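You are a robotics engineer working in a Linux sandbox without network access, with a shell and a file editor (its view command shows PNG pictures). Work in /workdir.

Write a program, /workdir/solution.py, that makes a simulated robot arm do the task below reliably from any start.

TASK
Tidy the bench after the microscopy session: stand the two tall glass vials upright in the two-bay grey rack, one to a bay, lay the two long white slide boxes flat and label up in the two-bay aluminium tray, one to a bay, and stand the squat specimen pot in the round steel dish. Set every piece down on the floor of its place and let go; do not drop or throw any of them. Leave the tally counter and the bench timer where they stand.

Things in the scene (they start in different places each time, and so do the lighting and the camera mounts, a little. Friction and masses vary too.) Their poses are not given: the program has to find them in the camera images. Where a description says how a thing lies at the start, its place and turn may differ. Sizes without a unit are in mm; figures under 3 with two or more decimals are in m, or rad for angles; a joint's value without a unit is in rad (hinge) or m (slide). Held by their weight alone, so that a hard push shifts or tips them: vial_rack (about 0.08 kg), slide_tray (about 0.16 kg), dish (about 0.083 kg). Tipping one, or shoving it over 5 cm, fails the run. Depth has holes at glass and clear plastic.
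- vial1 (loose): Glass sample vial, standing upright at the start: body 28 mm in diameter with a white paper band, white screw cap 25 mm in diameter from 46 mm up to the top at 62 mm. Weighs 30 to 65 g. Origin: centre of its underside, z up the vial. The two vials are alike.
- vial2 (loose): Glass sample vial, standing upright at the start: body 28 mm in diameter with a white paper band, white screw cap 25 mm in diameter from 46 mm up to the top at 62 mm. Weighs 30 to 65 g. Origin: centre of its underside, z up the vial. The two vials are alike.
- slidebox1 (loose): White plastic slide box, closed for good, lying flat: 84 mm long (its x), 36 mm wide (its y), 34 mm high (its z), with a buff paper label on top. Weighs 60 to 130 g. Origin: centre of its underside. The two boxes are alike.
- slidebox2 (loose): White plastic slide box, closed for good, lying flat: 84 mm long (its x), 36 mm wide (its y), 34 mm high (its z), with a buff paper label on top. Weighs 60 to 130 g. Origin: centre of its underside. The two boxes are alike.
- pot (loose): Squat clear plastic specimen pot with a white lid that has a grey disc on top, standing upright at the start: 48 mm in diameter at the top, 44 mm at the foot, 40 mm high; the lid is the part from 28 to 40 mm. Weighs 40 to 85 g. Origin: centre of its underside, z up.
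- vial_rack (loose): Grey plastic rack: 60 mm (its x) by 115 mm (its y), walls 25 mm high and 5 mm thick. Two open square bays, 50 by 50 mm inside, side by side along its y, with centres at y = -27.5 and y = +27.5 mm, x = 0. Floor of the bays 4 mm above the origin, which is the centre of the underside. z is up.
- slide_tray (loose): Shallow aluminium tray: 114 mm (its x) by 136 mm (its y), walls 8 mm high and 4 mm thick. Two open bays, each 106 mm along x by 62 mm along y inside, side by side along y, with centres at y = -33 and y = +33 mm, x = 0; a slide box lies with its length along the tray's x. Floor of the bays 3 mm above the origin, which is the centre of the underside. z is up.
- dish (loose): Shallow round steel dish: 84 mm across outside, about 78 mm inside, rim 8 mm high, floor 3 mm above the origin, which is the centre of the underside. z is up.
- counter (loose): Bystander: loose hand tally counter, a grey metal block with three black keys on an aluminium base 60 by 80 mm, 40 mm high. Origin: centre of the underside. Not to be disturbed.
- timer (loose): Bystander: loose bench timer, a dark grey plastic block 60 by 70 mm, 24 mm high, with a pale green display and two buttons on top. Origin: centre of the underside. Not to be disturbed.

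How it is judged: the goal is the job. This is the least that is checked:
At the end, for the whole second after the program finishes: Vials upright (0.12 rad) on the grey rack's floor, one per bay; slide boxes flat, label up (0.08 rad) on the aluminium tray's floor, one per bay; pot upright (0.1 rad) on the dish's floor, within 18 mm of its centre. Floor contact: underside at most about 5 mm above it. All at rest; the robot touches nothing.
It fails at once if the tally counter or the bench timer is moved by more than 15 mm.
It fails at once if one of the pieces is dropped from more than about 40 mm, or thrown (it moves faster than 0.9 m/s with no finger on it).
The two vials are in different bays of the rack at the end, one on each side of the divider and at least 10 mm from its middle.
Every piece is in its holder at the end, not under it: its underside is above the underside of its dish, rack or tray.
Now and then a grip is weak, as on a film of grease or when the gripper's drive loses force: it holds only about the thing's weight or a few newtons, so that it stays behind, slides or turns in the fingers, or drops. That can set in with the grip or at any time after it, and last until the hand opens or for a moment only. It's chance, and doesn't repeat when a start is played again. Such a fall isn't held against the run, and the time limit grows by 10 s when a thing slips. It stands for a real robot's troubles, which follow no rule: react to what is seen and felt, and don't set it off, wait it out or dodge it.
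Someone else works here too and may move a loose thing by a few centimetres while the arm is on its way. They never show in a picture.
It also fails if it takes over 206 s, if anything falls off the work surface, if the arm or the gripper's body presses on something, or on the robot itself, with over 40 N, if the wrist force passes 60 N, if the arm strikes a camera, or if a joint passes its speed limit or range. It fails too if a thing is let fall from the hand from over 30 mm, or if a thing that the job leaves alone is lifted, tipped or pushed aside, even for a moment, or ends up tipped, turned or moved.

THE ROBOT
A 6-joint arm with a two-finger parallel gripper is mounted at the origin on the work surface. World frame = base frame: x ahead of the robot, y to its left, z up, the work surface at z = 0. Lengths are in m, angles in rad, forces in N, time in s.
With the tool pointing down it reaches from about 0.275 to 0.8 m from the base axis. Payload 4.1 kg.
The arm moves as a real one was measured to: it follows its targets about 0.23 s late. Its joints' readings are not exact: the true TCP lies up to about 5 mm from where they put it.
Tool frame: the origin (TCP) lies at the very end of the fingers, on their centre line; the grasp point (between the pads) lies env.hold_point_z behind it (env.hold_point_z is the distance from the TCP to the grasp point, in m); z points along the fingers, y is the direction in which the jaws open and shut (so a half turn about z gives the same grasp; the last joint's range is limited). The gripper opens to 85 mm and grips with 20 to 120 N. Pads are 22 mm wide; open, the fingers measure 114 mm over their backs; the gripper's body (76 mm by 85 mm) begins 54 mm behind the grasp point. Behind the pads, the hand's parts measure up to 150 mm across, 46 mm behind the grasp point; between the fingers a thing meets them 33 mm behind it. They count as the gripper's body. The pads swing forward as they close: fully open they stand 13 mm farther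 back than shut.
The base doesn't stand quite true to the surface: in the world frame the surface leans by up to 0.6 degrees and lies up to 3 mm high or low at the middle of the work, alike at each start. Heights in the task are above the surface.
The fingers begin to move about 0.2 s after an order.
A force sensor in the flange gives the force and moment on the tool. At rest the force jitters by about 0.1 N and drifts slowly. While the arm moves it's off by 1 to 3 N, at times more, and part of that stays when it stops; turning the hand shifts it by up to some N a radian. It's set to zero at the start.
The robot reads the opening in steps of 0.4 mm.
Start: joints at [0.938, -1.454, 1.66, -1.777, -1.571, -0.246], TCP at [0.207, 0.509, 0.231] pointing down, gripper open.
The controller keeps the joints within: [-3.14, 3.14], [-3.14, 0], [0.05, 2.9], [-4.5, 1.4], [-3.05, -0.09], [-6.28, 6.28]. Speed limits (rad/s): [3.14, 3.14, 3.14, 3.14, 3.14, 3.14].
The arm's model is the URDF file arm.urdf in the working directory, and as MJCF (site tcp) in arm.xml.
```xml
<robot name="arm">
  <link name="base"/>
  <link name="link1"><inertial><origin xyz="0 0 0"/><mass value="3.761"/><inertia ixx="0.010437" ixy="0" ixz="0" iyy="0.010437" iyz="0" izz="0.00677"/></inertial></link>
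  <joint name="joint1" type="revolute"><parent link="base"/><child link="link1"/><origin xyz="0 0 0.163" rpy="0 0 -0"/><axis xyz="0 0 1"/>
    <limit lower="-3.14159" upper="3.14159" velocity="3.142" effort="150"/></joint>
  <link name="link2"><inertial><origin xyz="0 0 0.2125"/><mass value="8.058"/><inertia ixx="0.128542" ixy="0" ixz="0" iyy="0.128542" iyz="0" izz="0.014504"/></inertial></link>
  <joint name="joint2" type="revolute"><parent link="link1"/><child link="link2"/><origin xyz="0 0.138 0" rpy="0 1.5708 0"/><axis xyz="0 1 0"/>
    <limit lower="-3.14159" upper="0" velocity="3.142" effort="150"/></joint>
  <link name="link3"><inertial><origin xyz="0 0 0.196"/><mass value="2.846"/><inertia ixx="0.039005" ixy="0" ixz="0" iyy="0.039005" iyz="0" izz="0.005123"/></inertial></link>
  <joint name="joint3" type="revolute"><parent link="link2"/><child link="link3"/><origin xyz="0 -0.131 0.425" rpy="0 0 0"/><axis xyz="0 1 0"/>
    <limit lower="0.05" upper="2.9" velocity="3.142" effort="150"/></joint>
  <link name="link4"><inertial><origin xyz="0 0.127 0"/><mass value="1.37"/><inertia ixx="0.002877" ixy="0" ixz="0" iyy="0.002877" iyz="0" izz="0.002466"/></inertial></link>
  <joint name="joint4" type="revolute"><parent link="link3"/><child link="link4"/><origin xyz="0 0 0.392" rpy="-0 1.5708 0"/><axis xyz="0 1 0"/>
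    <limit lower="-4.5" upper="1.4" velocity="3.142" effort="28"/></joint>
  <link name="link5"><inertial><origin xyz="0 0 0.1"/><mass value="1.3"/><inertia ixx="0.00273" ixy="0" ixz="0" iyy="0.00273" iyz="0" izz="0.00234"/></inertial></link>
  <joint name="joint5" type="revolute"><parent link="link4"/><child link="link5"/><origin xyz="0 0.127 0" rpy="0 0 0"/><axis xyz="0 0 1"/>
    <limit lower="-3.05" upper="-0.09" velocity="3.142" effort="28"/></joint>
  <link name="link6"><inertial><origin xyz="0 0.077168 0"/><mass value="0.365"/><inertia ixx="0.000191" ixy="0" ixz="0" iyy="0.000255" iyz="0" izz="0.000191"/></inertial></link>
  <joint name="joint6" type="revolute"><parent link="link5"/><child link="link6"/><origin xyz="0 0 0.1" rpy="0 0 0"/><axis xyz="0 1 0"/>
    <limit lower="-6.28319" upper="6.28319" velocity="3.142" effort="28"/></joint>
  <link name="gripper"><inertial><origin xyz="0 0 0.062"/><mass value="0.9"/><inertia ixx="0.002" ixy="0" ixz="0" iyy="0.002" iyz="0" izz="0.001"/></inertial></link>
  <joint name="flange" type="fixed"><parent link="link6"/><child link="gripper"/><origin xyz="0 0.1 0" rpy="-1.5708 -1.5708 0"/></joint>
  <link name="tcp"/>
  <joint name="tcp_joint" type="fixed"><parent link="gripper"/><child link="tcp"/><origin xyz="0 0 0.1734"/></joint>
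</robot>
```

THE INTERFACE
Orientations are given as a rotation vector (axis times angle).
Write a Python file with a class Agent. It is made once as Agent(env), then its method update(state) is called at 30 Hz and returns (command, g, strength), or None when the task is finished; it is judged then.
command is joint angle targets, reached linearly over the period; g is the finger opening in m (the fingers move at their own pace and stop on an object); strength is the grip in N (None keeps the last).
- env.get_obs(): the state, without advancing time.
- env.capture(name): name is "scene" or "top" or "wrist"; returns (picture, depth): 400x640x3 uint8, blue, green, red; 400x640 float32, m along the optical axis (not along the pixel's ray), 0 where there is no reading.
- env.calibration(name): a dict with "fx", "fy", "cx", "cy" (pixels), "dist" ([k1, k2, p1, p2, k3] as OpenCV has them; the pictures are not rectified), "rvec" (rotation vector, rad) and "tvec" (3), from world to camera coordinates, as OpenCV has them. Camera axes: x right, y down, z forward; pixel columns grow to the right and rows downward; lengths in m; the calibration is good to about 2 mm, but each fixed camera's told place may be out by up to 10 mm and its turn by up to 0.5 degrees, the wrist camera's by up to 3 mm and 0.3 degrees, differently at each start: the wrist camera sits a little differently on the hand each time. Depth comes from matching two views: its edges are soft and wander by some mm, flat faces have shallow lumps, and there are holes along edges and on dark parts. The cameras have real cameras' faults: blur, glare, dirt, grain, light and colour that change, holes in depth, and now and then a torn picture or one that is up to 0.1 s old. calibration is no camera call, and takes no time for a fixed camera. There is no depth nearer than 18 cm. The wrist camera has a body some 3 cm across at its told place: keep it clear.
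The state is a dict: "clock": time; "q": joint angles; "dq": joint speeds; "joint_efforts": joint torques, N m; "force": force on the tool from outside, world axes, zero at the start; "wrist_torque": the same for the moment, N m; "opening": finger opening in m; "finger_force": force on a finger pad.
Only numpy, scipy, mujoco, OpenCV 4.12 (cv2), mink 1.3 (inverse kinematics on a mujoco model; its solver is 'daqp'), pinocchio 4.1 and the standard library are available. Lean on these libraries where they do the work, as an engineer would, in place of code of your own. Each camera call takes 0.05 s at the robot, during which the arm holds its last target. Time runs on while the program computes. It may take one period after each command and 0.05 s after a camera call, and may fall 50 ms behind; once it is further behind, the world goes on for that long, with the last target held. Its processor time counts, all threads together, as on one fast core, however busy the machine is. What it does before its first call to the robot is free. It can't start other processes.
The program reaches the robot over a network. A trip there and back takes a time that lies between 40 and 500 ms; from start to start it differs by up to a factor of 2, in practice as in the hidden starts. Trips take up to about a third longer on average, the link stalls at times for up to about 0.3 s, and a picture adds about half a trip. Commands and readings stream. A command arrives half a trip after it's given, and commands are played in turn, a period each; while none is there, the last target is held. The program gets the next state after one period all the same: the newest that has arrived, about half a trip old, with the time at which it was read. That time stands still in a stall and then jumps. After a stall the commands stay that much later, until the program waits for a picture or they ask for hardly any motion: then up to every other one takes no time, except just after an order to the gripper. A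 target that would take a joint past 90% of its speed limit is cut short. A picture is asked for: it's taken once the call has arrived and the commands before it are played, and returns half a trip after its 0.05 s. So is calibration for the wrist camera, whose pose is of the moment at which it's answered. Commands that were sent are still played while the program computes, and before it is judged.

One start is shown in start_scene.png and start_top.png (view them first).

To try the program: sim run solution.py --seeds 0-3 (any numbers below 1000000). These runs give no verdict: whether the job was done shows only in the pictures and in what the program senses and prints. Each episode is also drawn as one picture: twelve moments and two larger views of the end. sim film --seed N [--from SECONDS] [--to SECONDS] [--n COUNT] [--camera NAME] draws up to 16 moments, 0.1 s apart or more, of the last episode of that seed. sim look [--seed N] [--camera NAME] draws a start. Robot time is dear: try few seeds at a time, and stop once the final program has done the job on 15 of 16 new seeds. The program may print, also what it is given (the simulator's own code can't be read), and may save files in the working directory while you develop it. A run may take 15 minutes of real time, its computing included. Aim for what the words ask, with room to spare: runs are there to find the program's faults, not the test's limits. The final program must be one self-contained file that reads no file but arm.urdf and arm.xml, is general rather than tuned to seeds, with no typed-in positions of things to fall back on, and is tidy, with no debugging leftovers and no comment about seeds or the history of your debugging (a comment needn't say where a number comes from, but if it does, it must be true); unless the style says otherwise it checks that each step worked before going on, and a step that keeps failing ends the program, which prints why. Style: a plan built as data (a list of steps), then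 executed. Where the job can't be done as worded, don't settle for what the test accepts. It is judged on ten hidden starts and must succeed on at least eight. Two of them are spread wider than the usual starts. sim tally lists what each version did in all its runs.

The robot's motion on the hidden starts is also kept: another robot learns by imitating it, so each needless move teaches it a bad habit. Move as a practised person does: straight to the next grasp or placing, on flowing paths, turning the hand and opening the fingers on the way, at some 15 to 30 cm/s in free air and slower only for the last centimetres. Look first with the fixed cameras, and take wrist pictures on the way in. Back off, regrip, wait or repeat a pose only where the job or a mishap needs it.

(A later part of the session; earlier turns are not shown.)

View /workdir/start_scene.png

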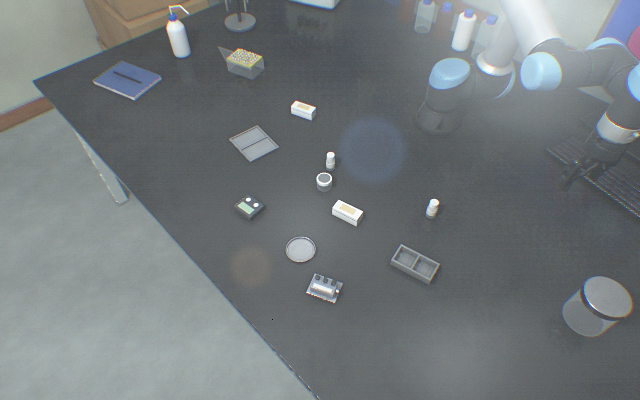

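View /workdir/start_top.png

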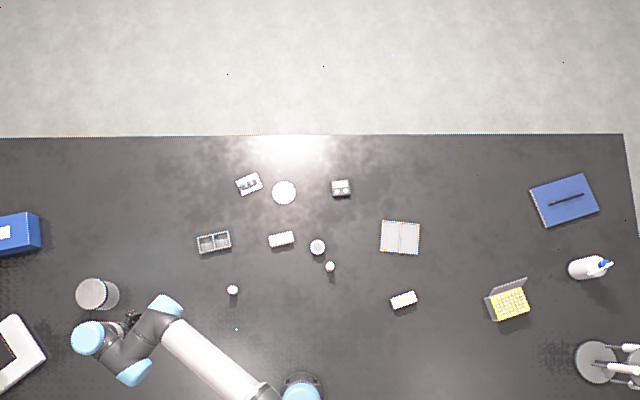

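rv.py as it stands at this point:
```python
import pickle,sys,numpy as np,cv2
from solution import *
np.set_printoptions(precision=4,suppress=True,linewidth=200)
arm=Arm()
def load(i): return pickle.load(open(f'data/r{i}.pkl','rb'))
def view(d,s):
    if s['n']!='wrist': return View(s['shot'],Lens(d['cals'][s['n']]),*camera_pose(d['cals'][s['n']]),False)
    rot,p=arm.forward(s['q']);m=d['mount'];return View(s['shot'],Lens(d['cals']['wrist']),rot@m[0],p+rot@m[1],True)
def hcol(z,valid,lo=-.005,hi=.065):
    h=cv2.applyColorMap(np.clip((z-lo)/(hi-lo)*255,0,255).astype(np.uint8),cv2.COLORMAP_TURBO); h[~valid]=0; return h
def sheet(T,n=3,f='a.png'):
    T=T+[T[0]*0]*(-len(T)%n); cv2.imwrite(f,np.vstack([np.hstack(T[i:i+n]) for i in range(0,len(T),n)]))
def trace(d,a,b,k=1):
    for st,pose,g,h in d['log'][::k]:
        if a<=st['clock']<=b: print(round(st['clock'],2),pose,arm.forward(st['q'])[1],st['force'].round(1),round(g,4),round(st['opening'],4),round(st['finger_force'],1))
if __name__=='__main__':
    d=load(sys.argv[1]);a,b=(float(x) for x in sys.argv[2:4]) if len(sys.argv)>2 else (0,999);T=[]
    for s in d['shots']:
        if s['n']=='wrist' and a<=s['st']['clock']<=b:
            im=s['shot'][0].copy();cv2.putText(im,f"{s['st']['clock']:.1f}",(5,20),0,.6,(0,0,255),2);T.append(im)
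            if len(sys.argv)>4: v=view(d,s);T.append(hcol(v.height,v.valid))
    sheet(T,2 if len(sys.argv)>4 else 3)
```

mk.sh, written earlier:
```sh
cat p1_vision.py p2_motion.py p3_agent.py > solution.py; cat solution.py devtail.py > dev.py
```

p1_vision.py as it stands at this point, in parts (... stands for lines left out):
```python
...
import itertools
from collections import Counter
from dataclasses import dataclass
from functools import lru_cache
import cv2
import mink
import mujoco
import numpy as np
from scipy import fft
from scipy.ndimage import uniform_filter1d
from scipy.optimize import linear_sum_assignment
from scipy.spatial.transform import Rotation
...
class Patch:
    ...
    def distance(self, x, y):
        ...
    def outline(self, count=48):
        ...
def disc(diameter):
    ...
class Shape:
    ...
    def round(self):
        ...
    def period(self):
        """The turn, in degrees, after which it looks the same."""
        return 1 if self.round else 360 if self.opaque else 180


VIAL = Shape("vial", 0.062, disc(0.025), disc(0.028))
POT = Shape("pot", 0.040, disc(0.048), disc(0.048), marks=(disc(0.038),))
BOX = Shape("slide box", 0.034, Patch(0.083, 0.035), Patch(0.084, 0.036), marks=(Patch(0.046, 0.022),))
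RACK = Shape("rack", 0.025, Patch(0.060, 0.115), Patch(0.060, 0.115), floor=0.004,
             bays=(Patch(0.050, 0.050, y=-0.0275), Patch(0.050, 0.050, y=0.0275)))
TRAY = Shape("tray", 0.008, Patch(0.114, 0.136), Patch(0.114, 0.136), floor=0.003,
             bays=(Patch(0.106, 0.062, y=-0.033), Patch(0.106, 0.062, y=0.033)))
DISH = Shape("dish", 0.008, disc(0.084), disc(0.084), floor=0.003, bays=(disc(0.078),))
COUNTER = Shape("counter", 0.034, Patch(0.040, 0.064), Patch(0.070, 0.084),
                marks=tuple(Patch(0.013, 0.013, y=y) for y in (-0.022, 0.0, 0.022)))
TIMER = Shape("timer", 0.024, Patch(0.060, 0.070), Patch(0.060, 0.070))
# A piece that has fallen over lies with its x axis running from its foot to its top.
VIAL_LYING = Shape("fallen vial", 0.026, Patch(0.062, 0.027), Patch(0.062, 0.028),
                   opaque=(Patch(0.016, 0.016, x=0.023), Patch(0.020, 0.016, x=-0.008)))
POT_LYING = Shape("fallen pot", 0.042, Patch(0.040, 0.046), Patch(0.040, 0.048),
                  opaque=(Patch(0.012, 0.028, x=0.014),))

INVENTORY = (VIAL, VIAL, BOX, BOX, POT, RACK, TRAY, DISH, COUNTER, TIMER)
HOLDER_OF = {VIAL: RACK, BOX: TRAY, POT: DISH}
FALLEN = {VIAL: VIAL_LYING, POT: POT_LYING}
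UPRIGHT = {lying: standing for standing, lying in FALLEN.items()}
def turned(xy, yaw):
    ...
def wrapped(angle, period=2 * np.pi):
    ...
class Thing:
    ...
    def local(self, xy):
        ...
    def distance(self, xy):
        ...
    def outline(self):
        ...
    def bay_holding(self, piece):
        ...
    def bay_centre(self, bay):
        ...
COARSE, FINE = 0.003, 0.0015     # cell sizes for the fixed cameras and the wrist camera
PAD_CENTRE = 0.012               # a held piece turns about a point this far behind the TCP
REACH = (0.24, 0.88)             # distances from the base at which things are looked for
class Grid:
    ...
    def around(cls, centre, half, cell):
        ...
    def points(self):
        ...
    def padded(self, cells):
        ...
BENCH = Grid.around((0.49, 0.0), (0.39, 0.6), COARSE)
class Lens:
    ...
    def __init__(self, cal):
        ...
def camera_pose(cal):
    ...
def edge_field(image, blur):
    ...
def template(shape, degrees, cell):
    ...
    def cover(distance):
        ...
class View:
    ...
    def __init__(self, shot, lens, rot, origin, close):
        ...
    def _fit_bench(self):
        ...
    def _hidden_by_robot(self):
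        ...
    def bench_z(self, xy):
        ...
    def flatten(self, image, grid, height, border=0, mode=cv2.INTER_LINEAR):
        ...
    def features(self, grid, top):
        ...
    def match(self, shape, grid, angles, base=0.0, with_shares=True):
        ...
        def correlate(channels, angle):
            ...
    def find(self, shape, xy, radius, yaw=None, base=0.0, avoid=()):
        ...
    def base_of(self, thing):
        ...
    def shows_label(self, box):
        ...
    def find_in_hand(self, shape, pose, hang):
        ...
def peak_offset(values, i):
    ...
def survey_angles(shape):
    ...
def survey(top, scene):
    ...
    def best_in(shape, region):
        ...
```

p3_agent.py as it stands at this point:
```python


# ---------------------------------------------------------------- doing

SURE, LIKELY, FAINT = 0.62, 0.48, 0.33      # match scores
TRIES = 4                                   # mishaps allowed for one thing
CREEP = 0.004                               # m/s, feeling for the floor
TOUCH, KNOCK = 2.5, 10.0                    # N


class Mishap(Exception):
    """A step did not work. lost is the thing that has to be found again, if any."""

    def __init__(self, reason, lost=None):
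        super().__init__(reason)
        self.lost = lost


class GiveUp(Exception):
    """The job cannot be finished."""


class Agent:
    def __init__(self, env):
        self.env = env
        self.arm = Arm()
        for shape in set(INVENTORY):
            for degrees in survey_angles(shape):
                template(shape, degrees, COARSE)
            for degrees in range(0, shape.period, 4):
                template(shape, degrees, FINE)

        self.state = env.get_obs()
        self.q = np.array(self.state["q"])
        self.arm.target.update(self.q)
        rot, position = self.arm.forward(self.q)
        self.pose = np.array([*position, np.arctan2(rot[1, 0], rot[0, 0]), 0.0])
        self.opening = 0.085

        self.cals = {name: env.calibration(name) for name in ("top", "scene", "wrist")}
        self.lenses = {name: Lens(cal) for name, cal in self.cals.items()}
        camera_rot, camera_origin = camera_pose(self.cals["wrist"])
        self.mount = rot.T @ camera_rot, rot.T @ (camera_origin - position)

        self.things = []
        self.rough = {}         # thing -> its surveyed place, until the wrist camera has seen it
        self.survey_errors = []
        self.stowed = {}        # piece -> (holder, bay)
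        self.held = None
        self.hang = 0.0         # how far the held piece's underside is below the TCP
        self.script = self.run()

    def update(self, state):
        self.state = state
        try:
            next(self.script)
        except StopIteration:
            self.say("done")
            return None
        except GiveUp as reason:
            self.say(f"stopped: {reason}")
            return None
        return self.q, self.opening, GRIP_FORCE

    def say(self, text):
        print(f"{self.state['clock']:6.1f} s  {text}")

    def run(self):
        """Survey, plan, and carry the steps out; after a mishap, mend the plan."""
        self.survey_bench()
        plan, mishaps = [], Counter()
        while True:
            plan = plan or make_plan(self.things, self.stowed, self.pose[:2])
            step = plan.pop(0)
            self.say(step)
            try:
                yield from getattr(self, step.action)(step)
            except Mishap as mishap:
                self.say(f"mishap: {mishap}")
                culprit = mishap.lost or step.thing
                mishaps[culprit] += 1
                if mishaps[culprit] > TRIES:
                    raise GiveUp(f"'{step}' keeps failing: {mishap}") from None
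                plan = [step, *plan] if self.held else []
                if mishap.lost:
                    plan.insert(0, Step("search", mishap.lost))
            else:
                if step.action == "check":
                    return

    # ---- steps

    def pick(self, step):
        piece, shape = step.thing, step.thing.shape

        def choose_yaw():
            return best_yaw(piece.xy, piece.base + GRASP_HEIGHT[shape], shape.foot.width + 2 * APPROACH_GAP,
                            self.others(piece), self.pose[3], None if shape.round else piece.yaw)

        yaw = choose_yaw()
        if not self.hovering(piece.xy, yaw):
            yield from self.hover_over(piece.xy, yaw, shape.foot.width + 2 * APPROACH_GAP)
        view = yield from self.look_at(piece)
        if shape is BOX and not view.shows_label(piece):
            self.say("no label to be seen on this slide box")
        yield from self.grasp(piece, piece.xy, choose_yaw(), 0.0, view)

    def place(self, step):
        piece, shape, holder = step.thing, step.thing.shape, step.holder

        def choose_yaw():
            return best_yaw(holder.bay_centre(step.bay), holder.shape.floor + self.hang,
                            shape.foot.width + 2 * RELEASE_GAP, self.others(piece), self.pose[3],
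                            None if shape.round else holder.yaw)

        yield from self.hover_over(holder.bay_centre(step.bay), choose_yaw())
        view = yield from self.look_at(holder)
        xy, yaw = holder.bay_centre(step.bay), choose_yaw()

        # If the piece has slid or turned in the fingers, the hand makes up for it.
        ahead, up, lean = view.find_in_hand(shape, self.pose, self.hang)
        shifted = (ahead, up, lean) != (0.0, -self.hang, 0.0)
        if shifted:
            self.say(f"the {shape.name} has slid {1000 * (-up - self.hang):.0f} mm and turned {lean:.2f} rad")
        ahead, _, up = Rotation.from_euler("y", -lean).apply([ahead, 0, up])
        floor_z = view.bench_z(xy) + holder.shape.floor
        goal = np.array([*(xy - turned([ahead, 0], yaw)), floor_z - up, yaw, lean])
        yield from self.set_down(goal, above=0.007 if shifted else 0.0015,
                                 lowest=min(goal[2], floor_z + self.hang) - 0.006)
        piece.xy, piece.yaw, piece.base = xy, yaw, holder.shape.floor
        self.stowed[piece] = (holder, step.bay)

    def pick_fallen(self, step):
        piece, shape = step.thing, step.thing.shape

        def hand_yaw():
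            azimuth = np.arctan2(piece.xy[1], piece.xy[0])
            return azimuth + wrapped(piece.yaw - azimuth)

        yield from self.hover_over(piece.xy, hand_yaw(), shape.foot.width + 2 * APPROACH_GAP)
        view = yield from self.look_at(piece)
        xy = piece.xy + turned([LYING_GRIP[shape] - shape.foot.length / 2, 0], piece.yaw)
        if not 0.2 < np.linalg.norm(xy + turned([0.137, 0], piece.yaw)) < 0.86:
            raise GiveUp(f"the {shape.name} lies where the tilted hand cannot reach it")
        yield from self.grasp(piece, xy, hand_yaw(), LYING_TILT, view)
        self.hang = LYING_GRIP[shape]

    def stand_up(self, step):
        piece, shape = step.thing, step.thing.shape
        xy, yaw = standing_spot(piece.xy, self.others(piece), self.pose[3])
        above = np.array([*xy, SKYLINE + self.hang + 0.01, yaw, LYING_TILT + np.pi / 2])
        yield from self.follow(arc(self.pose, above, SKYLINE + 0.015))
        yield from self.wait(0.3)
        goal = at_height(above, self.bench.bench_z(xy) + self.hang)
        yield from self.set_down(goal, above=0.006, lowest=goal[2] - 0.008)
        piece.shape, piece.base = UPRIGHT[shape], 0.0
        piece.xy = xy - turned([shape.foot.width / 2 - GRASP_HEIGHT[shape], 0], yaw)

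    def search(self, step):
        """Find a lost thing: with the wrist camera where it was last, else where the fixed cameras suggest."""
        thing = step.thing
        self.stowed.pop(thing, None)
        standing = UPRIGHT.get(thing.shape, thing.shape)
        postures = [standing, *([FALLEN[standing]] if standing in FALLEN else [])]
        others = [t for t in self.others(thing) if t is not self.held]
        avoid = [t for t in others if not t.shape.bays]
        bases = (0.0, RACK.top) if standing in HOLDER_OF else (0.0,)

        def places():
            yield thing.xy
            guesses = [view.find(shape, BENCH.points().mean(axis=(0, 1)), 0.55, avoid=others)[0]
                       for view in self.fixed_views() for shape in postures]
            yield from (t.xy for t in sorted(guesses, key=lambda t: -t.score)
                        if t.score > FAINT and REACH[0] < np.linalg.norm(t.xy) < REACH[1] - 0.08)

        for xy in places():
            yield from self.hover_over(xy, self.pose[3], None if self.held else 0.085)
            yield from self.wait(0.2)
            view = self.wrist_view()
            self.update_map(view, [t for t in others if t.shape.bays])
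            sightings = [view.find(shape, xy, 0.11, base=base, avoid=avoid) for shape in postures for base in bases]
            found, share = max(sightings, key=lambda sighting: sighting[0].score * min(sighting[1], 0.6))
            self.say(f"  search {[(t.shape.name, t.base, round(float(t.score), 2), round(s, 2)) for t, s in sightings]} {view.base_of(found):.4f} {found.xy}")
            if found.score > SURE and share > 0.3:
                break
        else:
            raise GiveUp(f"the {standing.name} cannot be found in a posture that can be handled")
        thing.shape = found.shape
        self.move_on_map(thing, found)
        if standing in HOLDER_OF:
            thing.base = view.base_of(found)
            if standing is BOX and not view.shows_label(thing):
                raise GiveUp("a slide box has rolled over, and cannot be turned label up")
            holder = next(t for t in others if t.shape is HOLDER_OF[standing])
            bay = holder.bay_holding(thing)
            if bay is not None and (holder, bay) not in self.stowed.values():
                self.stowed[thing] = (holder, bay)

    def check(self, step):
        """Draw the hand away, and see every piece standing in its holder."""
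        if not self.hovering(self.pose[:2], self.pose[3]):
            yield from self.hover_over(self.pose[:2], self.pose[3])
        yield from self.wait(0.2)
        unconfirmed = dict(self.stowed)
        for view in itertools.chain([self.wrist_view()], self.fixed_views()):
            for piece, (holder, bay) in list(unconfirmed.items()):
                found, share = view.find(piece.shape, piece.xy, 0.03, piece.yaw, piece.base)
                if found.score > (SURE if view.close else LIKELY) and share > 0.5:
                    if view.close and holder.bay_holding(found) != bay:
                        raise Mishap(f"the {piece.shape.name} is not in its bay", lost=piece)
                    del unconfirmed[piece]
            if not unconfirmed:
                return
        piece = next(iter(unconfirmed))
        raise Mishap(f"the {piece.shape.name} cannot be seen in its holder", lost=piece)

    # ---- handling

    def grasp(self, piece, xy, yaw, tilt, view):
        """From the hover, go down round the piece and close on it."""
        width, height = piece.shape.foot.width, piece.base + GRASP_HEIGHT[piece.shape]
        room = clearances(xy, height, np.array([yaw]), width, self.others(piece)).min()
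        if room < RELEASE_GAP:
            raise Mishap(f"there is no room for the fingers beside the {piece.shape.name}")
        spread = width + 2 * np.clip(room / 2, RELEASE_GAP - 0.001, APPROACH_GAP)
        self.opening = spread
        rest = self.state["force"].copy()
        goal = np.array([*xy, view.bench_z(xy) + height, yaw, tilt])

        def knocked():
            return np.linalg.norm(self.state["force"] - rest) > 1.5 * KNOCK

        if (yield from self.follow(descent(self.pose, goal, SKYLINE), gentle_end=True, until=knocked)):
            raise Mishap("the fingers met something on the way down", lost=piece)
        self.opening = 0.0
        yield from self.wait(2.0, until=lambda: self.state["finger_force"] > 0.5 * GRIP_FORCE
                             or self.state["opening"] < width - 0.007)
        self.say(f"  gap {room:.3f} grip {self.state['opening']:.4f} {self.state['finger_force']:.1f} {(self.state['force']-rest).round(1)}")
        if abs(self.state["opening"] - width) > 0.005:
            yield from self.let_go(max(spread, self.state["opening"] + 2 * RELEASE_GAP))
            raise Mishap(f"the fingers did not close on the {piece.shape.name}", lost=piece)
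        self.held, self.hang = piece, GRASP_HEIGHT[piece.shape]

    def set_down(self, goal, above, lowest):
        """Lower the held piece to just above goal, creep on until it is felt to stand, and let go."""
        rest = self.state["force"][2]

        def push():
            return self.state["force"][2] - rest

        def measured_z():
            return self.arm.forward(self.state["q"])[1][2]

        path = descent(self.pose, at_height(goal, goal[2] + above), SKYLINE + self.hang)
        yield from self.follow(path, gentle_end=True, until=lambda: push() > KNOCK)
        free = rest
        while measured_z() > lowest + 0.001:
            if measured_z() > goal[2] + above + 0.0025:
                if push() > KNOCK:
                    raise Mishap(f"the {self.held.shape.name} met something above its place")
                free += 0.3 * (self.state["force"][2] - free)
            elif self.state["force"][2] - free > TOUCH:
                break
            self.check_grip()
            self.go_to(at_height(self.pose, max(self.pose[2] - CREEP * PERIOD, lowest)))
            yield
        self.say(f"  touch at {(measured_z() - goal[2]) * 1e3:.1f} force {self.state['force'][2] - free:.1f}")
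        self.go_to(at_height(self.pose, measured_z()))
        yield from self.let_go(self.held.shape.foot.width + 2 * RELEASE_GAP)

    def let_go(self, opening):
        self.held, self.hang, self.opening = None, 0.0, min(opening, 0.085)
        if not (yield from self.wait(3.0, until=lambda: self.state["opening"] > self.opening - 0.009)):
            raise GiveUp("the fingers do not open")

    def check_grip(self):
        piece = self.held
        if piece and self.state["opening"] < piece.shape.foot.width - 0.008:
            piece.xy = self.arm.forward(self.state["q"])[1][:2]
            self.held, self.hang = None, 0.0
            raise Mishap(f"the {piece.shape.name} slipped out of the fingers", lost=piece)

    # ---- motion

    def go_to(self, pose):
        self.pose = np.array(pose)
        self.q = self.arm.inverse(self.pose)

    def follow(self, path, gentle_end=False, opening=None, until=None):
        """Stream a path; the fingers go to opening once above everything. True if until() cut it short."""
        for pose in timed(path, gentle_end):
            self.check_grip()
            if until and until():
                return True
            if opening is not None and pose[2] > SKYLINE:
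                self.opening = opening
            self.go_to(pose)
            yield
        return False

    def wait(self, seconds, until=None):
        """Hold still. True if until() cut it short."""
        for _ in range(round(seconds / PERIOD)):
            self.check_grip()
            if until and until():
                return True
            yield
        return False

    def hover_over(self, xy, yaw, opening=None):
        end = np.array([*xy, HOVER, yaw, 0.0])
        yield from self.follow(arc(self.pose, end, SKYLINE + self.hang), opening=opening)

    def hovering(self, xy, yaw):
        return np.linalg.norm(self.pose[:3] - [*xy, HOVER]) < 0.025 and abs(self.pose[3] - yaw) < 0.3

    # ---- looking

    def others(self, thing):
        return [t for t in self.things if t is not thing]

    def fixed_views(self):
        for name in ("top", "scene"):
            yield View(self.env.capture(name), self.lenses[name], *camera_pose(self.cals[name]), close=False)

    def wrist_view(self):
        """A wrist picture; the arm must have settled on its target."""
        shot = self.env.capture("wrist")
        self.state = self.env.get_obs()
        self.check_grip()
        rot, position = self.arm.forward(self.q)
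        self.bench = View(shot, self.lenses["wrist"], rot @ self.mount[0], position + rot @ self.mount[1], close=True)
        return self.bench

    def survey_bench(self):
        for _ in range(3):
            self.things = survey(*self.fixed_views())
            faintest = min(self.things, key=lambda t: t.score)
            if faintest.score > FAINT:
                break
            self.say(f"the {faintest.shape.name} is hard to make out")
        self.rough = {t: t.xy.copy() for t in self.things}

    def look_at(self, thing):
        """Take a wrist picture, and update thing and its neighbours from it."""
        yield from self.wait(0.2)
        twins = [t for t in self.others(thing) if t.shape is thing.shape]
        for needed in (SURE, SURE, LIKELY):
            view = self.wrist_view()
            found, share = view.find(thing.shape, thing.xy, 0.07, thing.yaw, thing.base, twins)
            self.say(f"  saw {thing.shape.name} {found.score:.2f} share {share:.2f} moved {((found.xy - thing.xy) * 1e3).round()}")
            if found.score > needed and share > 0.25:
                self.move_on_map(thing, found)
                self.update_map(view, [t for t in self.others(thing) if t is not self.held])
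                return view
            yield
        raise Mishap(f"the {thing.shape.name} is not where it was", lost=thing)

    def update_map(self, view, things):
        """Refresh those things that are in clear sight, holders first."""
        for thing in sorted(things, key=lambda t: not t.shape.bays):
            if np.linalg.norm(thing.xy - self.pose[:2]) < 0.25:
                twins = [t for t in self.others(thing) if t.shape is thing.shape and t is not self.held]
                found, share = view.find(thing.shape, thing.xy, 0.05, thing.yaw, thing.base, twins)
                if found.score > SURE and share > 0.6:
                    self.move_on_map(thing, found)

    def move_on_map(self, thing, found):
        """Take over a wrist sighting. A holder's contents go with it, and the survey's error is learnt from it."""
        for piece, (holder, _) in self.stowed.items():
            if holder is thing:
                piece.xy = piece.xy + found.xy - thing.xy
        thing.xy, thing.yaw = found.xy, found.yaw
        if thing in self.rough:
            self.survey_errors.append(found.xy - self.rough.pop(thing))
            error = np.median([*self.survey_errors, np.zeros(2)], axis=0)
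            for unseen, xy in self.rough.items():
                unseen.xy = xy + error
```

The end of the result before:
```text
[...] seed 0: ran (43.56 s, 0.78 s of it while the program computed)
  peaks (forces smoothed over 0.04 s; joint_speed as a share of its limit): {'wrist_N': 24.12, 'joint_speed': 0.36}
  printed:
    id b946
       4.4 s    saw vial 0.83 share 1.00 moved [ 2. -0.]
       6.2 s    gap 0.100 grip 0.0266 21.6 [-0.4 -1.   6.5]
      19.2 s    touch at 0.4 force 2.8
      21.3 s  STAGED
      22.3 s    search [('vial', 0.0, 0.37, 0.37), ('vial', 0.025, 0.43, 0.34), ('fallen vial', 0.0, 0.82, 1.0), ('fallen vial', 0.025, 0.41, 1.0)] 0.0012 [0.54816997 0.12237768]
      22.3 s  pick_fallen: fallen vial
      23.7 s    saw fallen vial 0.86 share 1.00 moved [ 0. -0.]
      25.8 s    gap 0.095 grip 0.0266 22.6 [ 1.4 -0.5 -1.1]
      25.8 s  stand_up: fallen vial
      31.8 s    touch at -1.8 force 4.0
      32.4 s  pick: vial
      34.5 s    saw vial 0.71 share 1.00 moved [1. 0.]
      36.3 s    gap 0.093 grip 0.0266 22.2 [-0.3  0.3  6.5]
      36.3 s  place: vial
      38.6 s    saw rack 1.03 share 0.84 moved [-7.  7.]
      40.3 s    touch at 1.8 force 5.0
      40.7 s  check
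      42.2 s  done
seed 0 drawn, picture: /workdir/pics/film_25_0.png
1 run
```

```bash
cd /workdir; (cat dev.py; echo KIND=POT; cat stage.py) > st.py; sim run st.py --seeds 4 | tee o.txt; id=$(grep -oP 'id \K\w+' o.txt); python rv.py $id 10 40 d; cp a.png b.png;  python rv.py b946 20 50 d
```

View /workdir/a.png

View /workdir/b.png

```text
seed 4: ran (45.56 s, 0.82 s of it while the program computed)
  peaks (forces smoothed over 0.04 s; joint_speed as a share of its limit): {'wrist_N': 14.14, 'joint_speed': 0.51}
  printed:
    id 5c6b
       4.0 s    saw pot 1.05 share 1.00 moved [11. -0.]
       6.0 s    gap 0.043 grip 0.0472 19.3 [-1.7 -1.2  7.8]
      20.3 s    touch at -0.0 force 2.9
      23.3 s  STAGED
      24.3 s    search [('pot', 0.0, 0.39, 1.0), ('pot', 0.025, -0.0, -0.0), ('fallen pot', 0.0, 0.83, 1.0), ('fallen pot', 0.025, -0.0, -0.0)] 0.0047 [ 0.53097514 -0.05466583]
      24.3 s  pick_fallen: fallen pot
      27.0 s    saw fallen pot 0.85 share 1.00 moved [ 5. -1.]
      29.1 s    gap 0.058 grip 0.0472 21.0 [0.8 1.1 4.2]
      29.1 s  stand_up: fallen pot
      33.5 s    touch at 5.0 force 3.1
      34.0 s  pick: pot
      36.1 s    saw pot 1.06 share 1.00 moved [2. 6.]
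      38.2 s    gap 0.029 grip 0.0472 20.4 [-1.1 -0.7  4.4]
      38.2 s  place: pot
      40.3 s    saw dish 0.86 share 0.73 moved [6. 2.]
      42.2 s    touch at 1.3 force 4.4
      42.6 s  check
      44.2 s  done
seed 4 drawn, picture: /workdir/pics/film_26_4.png
1 run
```

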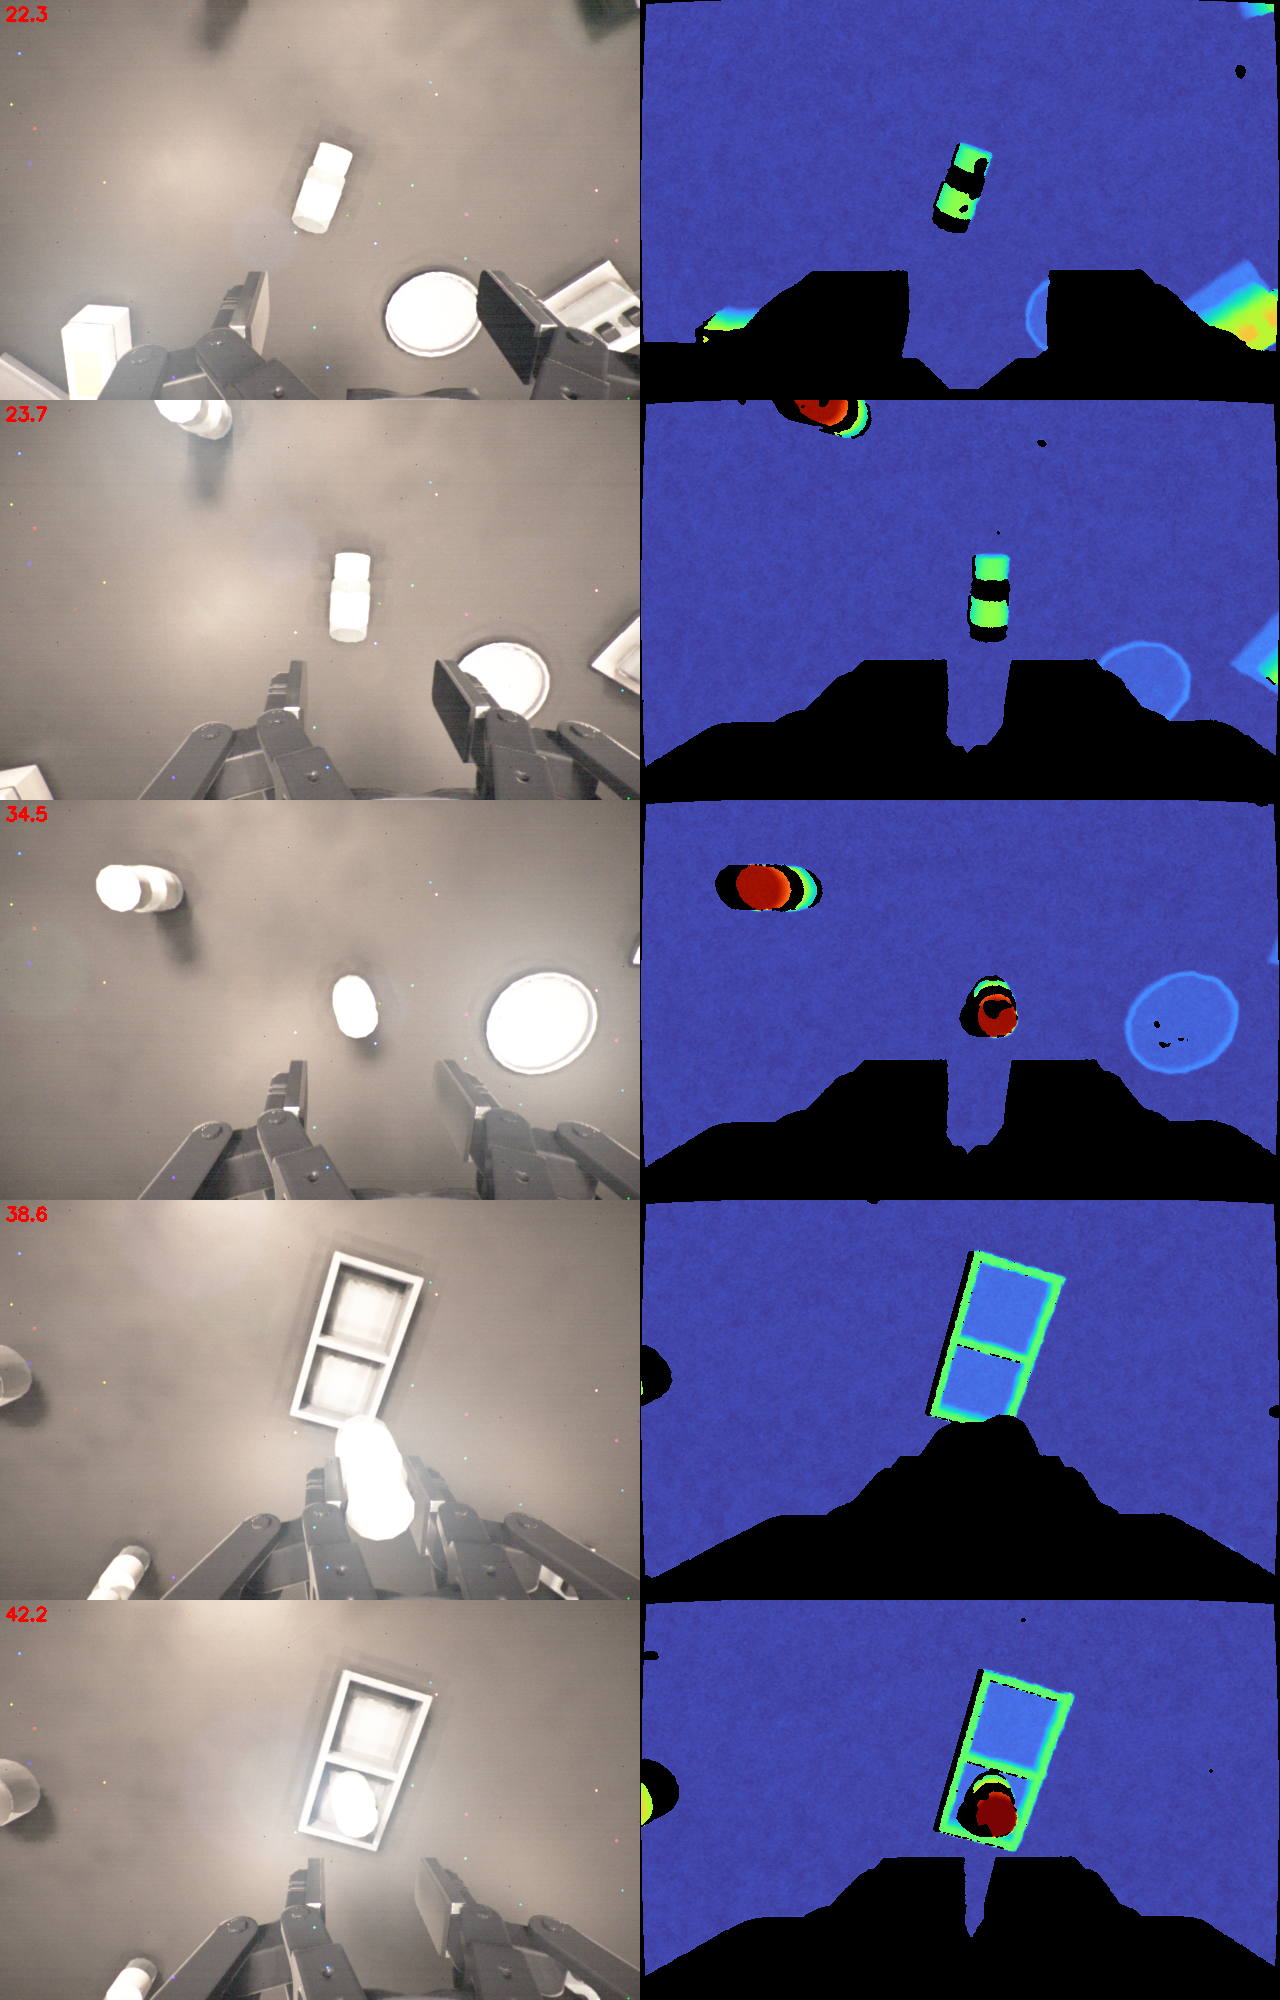

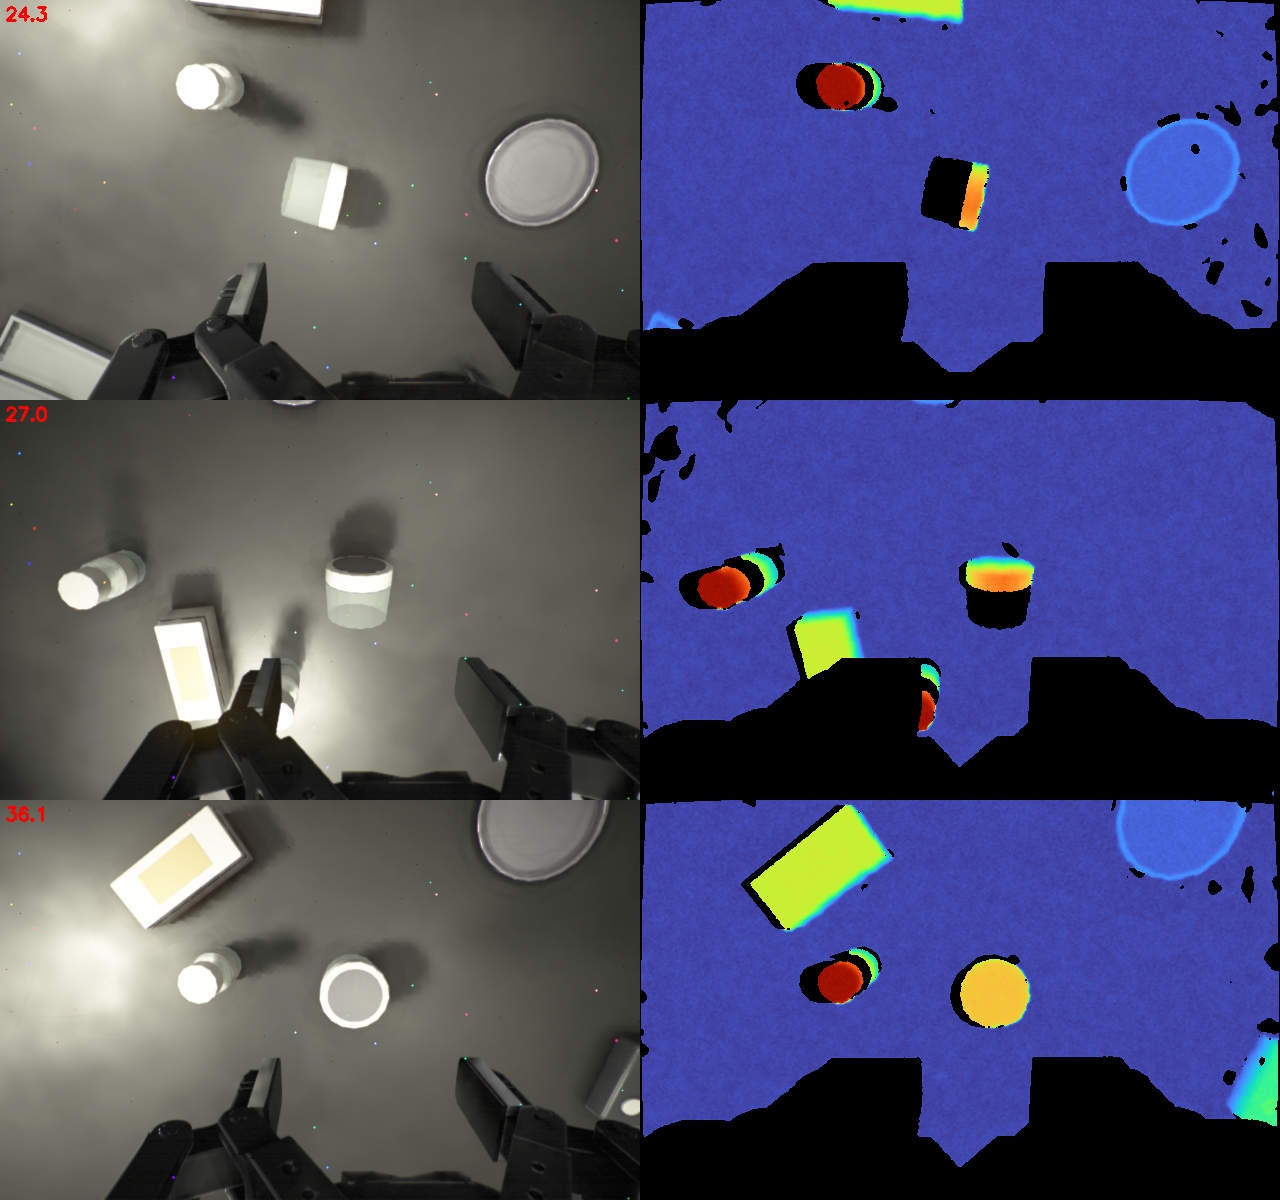

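```bash
cd /workdir; python - <<'E'
s=open('p1_vision.py').read()
s=s.replace('"fallen pot", 0.042','"fallen pot", 0.045')
open('p1_vision.py','w').write(s)
s=open('p3_agent.py').read()
s=s.replace("self.bench.bench_z","self.last_view.bench_z").replace('''        self.bench = View(shot, self.lenses["wrist"], rot @ self.mount[0], position + rot @ self.mount[1], close=True)
        return self.bench''','''        camera = rot @ self.mount[0], position + rot @ self.mount[1]
        self.last_view = View(shot, self.lenses["wrist"], *camera, close=True)
        return self.last_view''')
s=s.replace('''        self.held = None
        self.hang = 0.0  ''','''        self.confirmed = set()  # stowed pieces that have been seen in their bays
        self.last_view = None
        self.held = None
        self.hang = 0.0  ''')
s=s.replace('''                self.stowed[thing] = (holder, bay)
''','''                self.stowed[thing] = (holder, bay)
                self.confirmed.add(thing)
''')
a=s.index("        unconfirmed = dict("); b=s.index("    # ---- handling")
s=s[:a]+'''        for view in itertools.chain([self.wrist_view()], self.fixed_views()):
            for piece, (holder, bay) in self.stowed.items():
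                found, share = view.find(piece.shape, piece.xy, 0.03, piece.yaw, piece.base)
                self.say(f"  chk {piece.shape.name} {found.score:.2f} {share:.2f} {((found.xy - holder.bay_centre(bay)) * 1e3).round() if view.close else ''}") if share > .7 and view.close else 0
                if found.score > LIKELY and share > 0.7 and (not view.close or holder.bay_holding(found) == bay):
                    self.confirmed.add(piece)
                elif view.close and found.score > SURE and share > 0.9:
                    raise Mishap(f"the {piece.shape.name} is not in its bay", lost=piece)
            if self.confirmed.issuperset(self.stowed):
                return
        piece = next(p for p in self.stowed if p not in self.confirmed)
        raise Mishap(f"the {piece.shape.name} cannot be seen in its holder", lost=piece)

'''+s[b:]
s=s.replace("        self.stowed.pop(thing, None)\n","        self.stowed.pop(thing, None)\n        self.confirmed.discard(thing)\n")
s=s.replace("        thing.xy, thing.yaw = found.xy, found.yaw\n","        thing.xy = found.xy\n        thing.yaw += wrapped(found.yaw - thing.yaw, np.radians(thing.shape.period))\n")
open('p3_agent.py','w').write(s)
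E
sh mk.sh
cat > stageA.py <<'E'

class Agent(Agent):
    n = 0
    def grasp(s, piece, xy, yaw, tilt, view):
        dz, t = {VIAL: [(.014, 0), (.003, .35)], BOX: [(.010, 0), (.005, -.3)], POT: [(.008, .3)]}[piece.shape][sum(p.shape is piece.shape for p in s.stowed)]
        s.say(f'STAGE slide {dz} hand tilt {t}')
        piece.base += dz
        yield from super().grasp(piece, xy + turned([PAD_CENTRE * np.sin(t), 0], yaw), yaw, t, view)
E
cat > stageB.py <<'E'

class Agent(Agent):
    done = set(); k = 0
    def place(s, step):
        if step.thing not in s.done:
            s.done.add(step.thing); s.k += 1
            if s.k in (1, 2, 3):
                s.say('STAGE left behind')
                s.opening = step.thing.shape.foot.width + .006
                for _ in range(12): yield
                g = super().place(step)
                try:
                    for _ in g:
                        if s.pose[2] > .085: s.opening = 0
                        yield
                except Mishap:
                    if s.k == 3: step.thing.xy = step.thing.xy + [0, -.25 * np.sign(step.thing.xy[1])]; s.say('STAGE far')
                    raise
            if s.k == 4:
                s.say('STAGE holder lost'); step.holder.xy = step.holder.xy + [-.09, .03]
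        yield from super().place(step)
E
cat dev.py stageA.py > st.py; sim run st.py --seeds 5 | tee oA.txt; cat dev.py stageB.py > st.py; sim run st.py --seeds 7 | tee oB.txt
```

```text
seed 5: ran (61.9 s, 1.16 s of it while the program computed)
  peaks (forces smoothed over 0.04 s; joint_speed as a share of its limit): {'wrist_N': 17.77, 'joint_speed': 0.49}
  printed:
    id 239a
       0.1 s  pick: vial
       4.2 s    saw vial 1.00 share 1.00 moved [7. 4.]
       4.2 s  STAGE slide 0.014 hand tilt 0
       6.0 s    gap 0.100 grip 0.0249 18.7 [ 0.5 -0.2  4.6]
       6.0 s  place: vial
       8.3 s    saw rack 1.03 share 0.51 moved [0. 6.]
       8.3 s  the vial has slid 18 mm and turned 0.07 rad
      12.7 s    touch at -3.6 force 3.0
      13.2 s  pick: slide box
      15.1 s    saw slide box 1.05 share 1.00 moved [-2. -0.]
      15.1 s  STAGE slide 0.01 hand tilt 0
      17.1 s    gap 0.033 grip 0.0348 19.7 [-0.5 -0.5  4.9]
      17.1 s  place: slide box
      19.6 s    saw tray 0.88 share 0.50 moved [-1. -2.]
      19.6 s  the slide box has slid 12 mm and turned 0.00 rad
      23.6 s    touch at -1.8 force 2.7
      24.2 s  pick: pot
      26.2 s    saw pot 1.06 share 1.00 moved [-5. -3.]
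      26.2 s  STAGE slide 0.008 hand tilt 0.3
      28.1 s    gap 0.008 grip 0.0472 19.9 [0.6 0.  7.2]
      28.1 s  place: pot
      30.5 s    saw dish 0.79 share 0.72 moved [ 1. -5.]
      30.5 s  the pot has slid 7 mm and turned 0.35 rad
      34.3 s    touch at -1.0 force 2.5
      34.9 s  pick: slide box
      37.0 s    saw slide box 1.06 share 0.99 moved [-3.  2.]
      37.0 s  STAGE slide 0.005 hand tilt -0.3
      39.0 s    gap 0.043 grip 0.0355 21.0 [-2.1  0.5  2.5]
      39.0 s  place: slide box
      41.5 s    saw tray 0.86 share 0.53 moved [3. 6.]
      41.5 s  the slide box has slid 4 mm and turned -0.28 rad
      44.9 s    touch at 0.8 force 2.6
      45.4 s  pick: vial
      47.5 s    saw vial 0.97 share 1.00 moved [-4. -6.]
      47.5 s  STAGE slide 0.003 hand tilt 0.35
      49.5 s    gap 0.100 grip 0.0266 20.2 [ 1.1 -1.7  5.3]
      49.5 s  place: vial
      52.5 s    saw rack 0.93 share 0.96 moved [0. 3.]
      52.5 s  the vial has slid 2 mm and turned 0.42 rad
      57.2 s    touch at -3.5 force 3.8
      57.9 s  check
      59.6 s    chk vial 0.97 1.00 [6. 4.]
      59.6 s    chk vial 1.05 0.81 [-1.  1.]
      59.6 s  done
seed 5 drawn, picture: /workdir/pics/film_27_5.png
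1 run
seed 7: ran (83.36 s, 2.84 s of it while the program computed)
  peaks (forces smoothed over 0.04 s; joint_speed as a share of its limit): {'wrist_N': 17.22, 'joint_speed': 0.52}
  printed:
    id 3a05
       0.1 s  pick: slide box
       4.1 s    saw slide box 1.07 share 0.97 moved [3. 5.]
       6.1 s    gap 0.030 grip 0.0355 21.1 [-0.   0.2  3.7]
       6.1 s  place: slide box
       6.1 s  STAGE left behind
       7.6 s  mishap: the slide box slipped out of the fingers
       7.6 s  search: slide box
       9.2 s    search [('slide box', 0.0, 1.06, 1.0), ('slide box', 0.025, 0.4, 1.0)] 0.0004 [0.42518177 0.22863848]
       9.2 s  pick: slide box
      10.9 s    saw slide box 1.05 share 0.97 moved [-0.  3.]
      13.1 s    gap 0.032 grip 0.0355 19.9 [ 1.2 -0.   3.5]
      13.1 s  place: slide box
      15.4 s    saw tray 0.78 share 0.51 moved [2. 6.]
      17.1 s    touch at 2.3 force 2.8
      17.7 s  pick: slide box
      19.9 s    saw slide box 1.05 share 1.00 moved [-3. -9.]
      21.8 s    gap 0.100 grip 0.0355 20.2 [ 1.3 -0.6  3.1]
      21.8 s  place: slide box
      21.8 s  STAGE left behind
      23.3 s  mishap: the slide box slipped out of the fingers
      23.3 s  search: slide box
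      24.8 s    search [('slide box', 0.0, 1.04, 1.0), ('slide box', 0.025, 0.38, 1.0)] 0.0004 [0.53741365 0.23203157]
      24.8 s  pick: slide box
      26.4 s    saw slide box 1.08 share 0.97 moved [-0.  1.]
      28.3 s    gap 0.100 grip 0.0355 20.4 [ 0.2 -0.9  1.3]
      28.3 s  place: slide box
      30.3 s    saw tray 0.65 share 0.54 moved [1. 5.]
      32.3 s    touch at 1.0 force 5.3
      32.8 s  pick: vial
      35.4 s    saw vial 1.00 share 1.00 moved [-4. -3.]
      37.3 s    gap 0.100 grip 0.0266 21.5 [-0.4  0.   6.7]
      37.3 s  place: vial
      37.3 s  STAGE left behind
      38.7 s  STAGE far
      38.7 s  mishap: the vial slipped out of the fingers
      38.7 s  search: vial
      40.6 s    search [('vial', 0.0, 0.39, 1.0), ('vial', 0.025, 0.4, 1.0), ('fallen vial', 0.0, 0.39, 0.23), ('fallen vial', 0.025, 0.41, 0.29)] 0.0001 [ 0.47799313 -0.23619719]
      44.6 s    search [('vial', 0.0, 0.97, 1.0), ('vial', 0.025, 0.4, 1.0), ('fallen vial', 0.0, 0.51, 0.38), ('fallen vial', 0.025, 0.46, 0.36)] 0.0001 [0.50036017 0.04482659]
      44.6 s  pick: vial
      45.3 s    saw vial 0.99 share 1.00 moved [ 1. -8.]
      47.2 s    gap 0.100 grip 0.0266 21.1 [-0.7  0.4  4.1]
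      47.2 s  place: vial
      49.3 s    saw rack 1.03 share 0.76 moved [ 0. -4.]
      51.1 s    touch at 1.2 force 4.0
      51.6 s  pick: vial
      53.8 s    saw vial 0.98 share 1.00 moved [-1. -8.]
      55.7 s    gap 0.038 grip 0.0270 20.4 [0.9 0.2 2.3]
      55.7 s  place: vial
      55.7 s  STAGE holder lost
      57.8 s    saw rack 0.14 share 0.12 moved [ 57. -35.]
      58.2 s    saw rack 0.00 share 0.00 moved [ 68. -16.]
      58.7 s    saw rack 0.00 share 0.00 moved [ 68. -17.]
      58.7 s  mishap: the rack is not where it was
      58.7 s  search: rack
      59.9 s    search [('rack', 0.0, 0.23, 0.15)] 0.0000 [ 0.61825123 -0.1207365 ]
      62.5 s    search [('rack', 0.0, 1.02, 0.67)] 0.0000 [ 0.62236874 -0.09272995]
      62.5 s  place: vial
      63.8 s    saw rack 0.92 share 0.81 moved [-2. -2.]
      66.0 s    touch at -0.5 force 2.5
      66.5 s  pick: pot
      68.8 s    saw pot 1.06 share 1.00 moved [-1.  2.]
      70.8 s    gap 0.100 grip 0.0472 19.9 [-0.6  0.3  5.3]
      70.8 s  place: pot
      73.2 s    saw dish 0.82 share 0.76 moved [-1. -3.]
      75.4 s    touch at 0.1 force 2.8
      75.9 s  check
      77.5 s    chk pot 0.97 1.00 [ 3. -3.]
      77.5 s  mishap: the vial cannot be seen in its holder
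      77.5 s  search: vial
      81.0 s    search [('vial', 0.0, 0.88, 1.0), ('vial', 0.025, 0.45, 1.0), ('fallen vial', 0.0, -0.0, -0.0), ('fallen vial', 0.025, 0.0, -0.0)] 0.0041 [ 0.62298033 -0.06577464]
      81.0 s  check
      81.8 s    chk vial 1.02 1.00 [ 0. -5.]
      81.8 s    chk vial 0.94 1.00 [ 0. -5.]
      81.8 s  done
seed 7 drawn, picture: /workdir/pics/film_28_7.png
1 run
```

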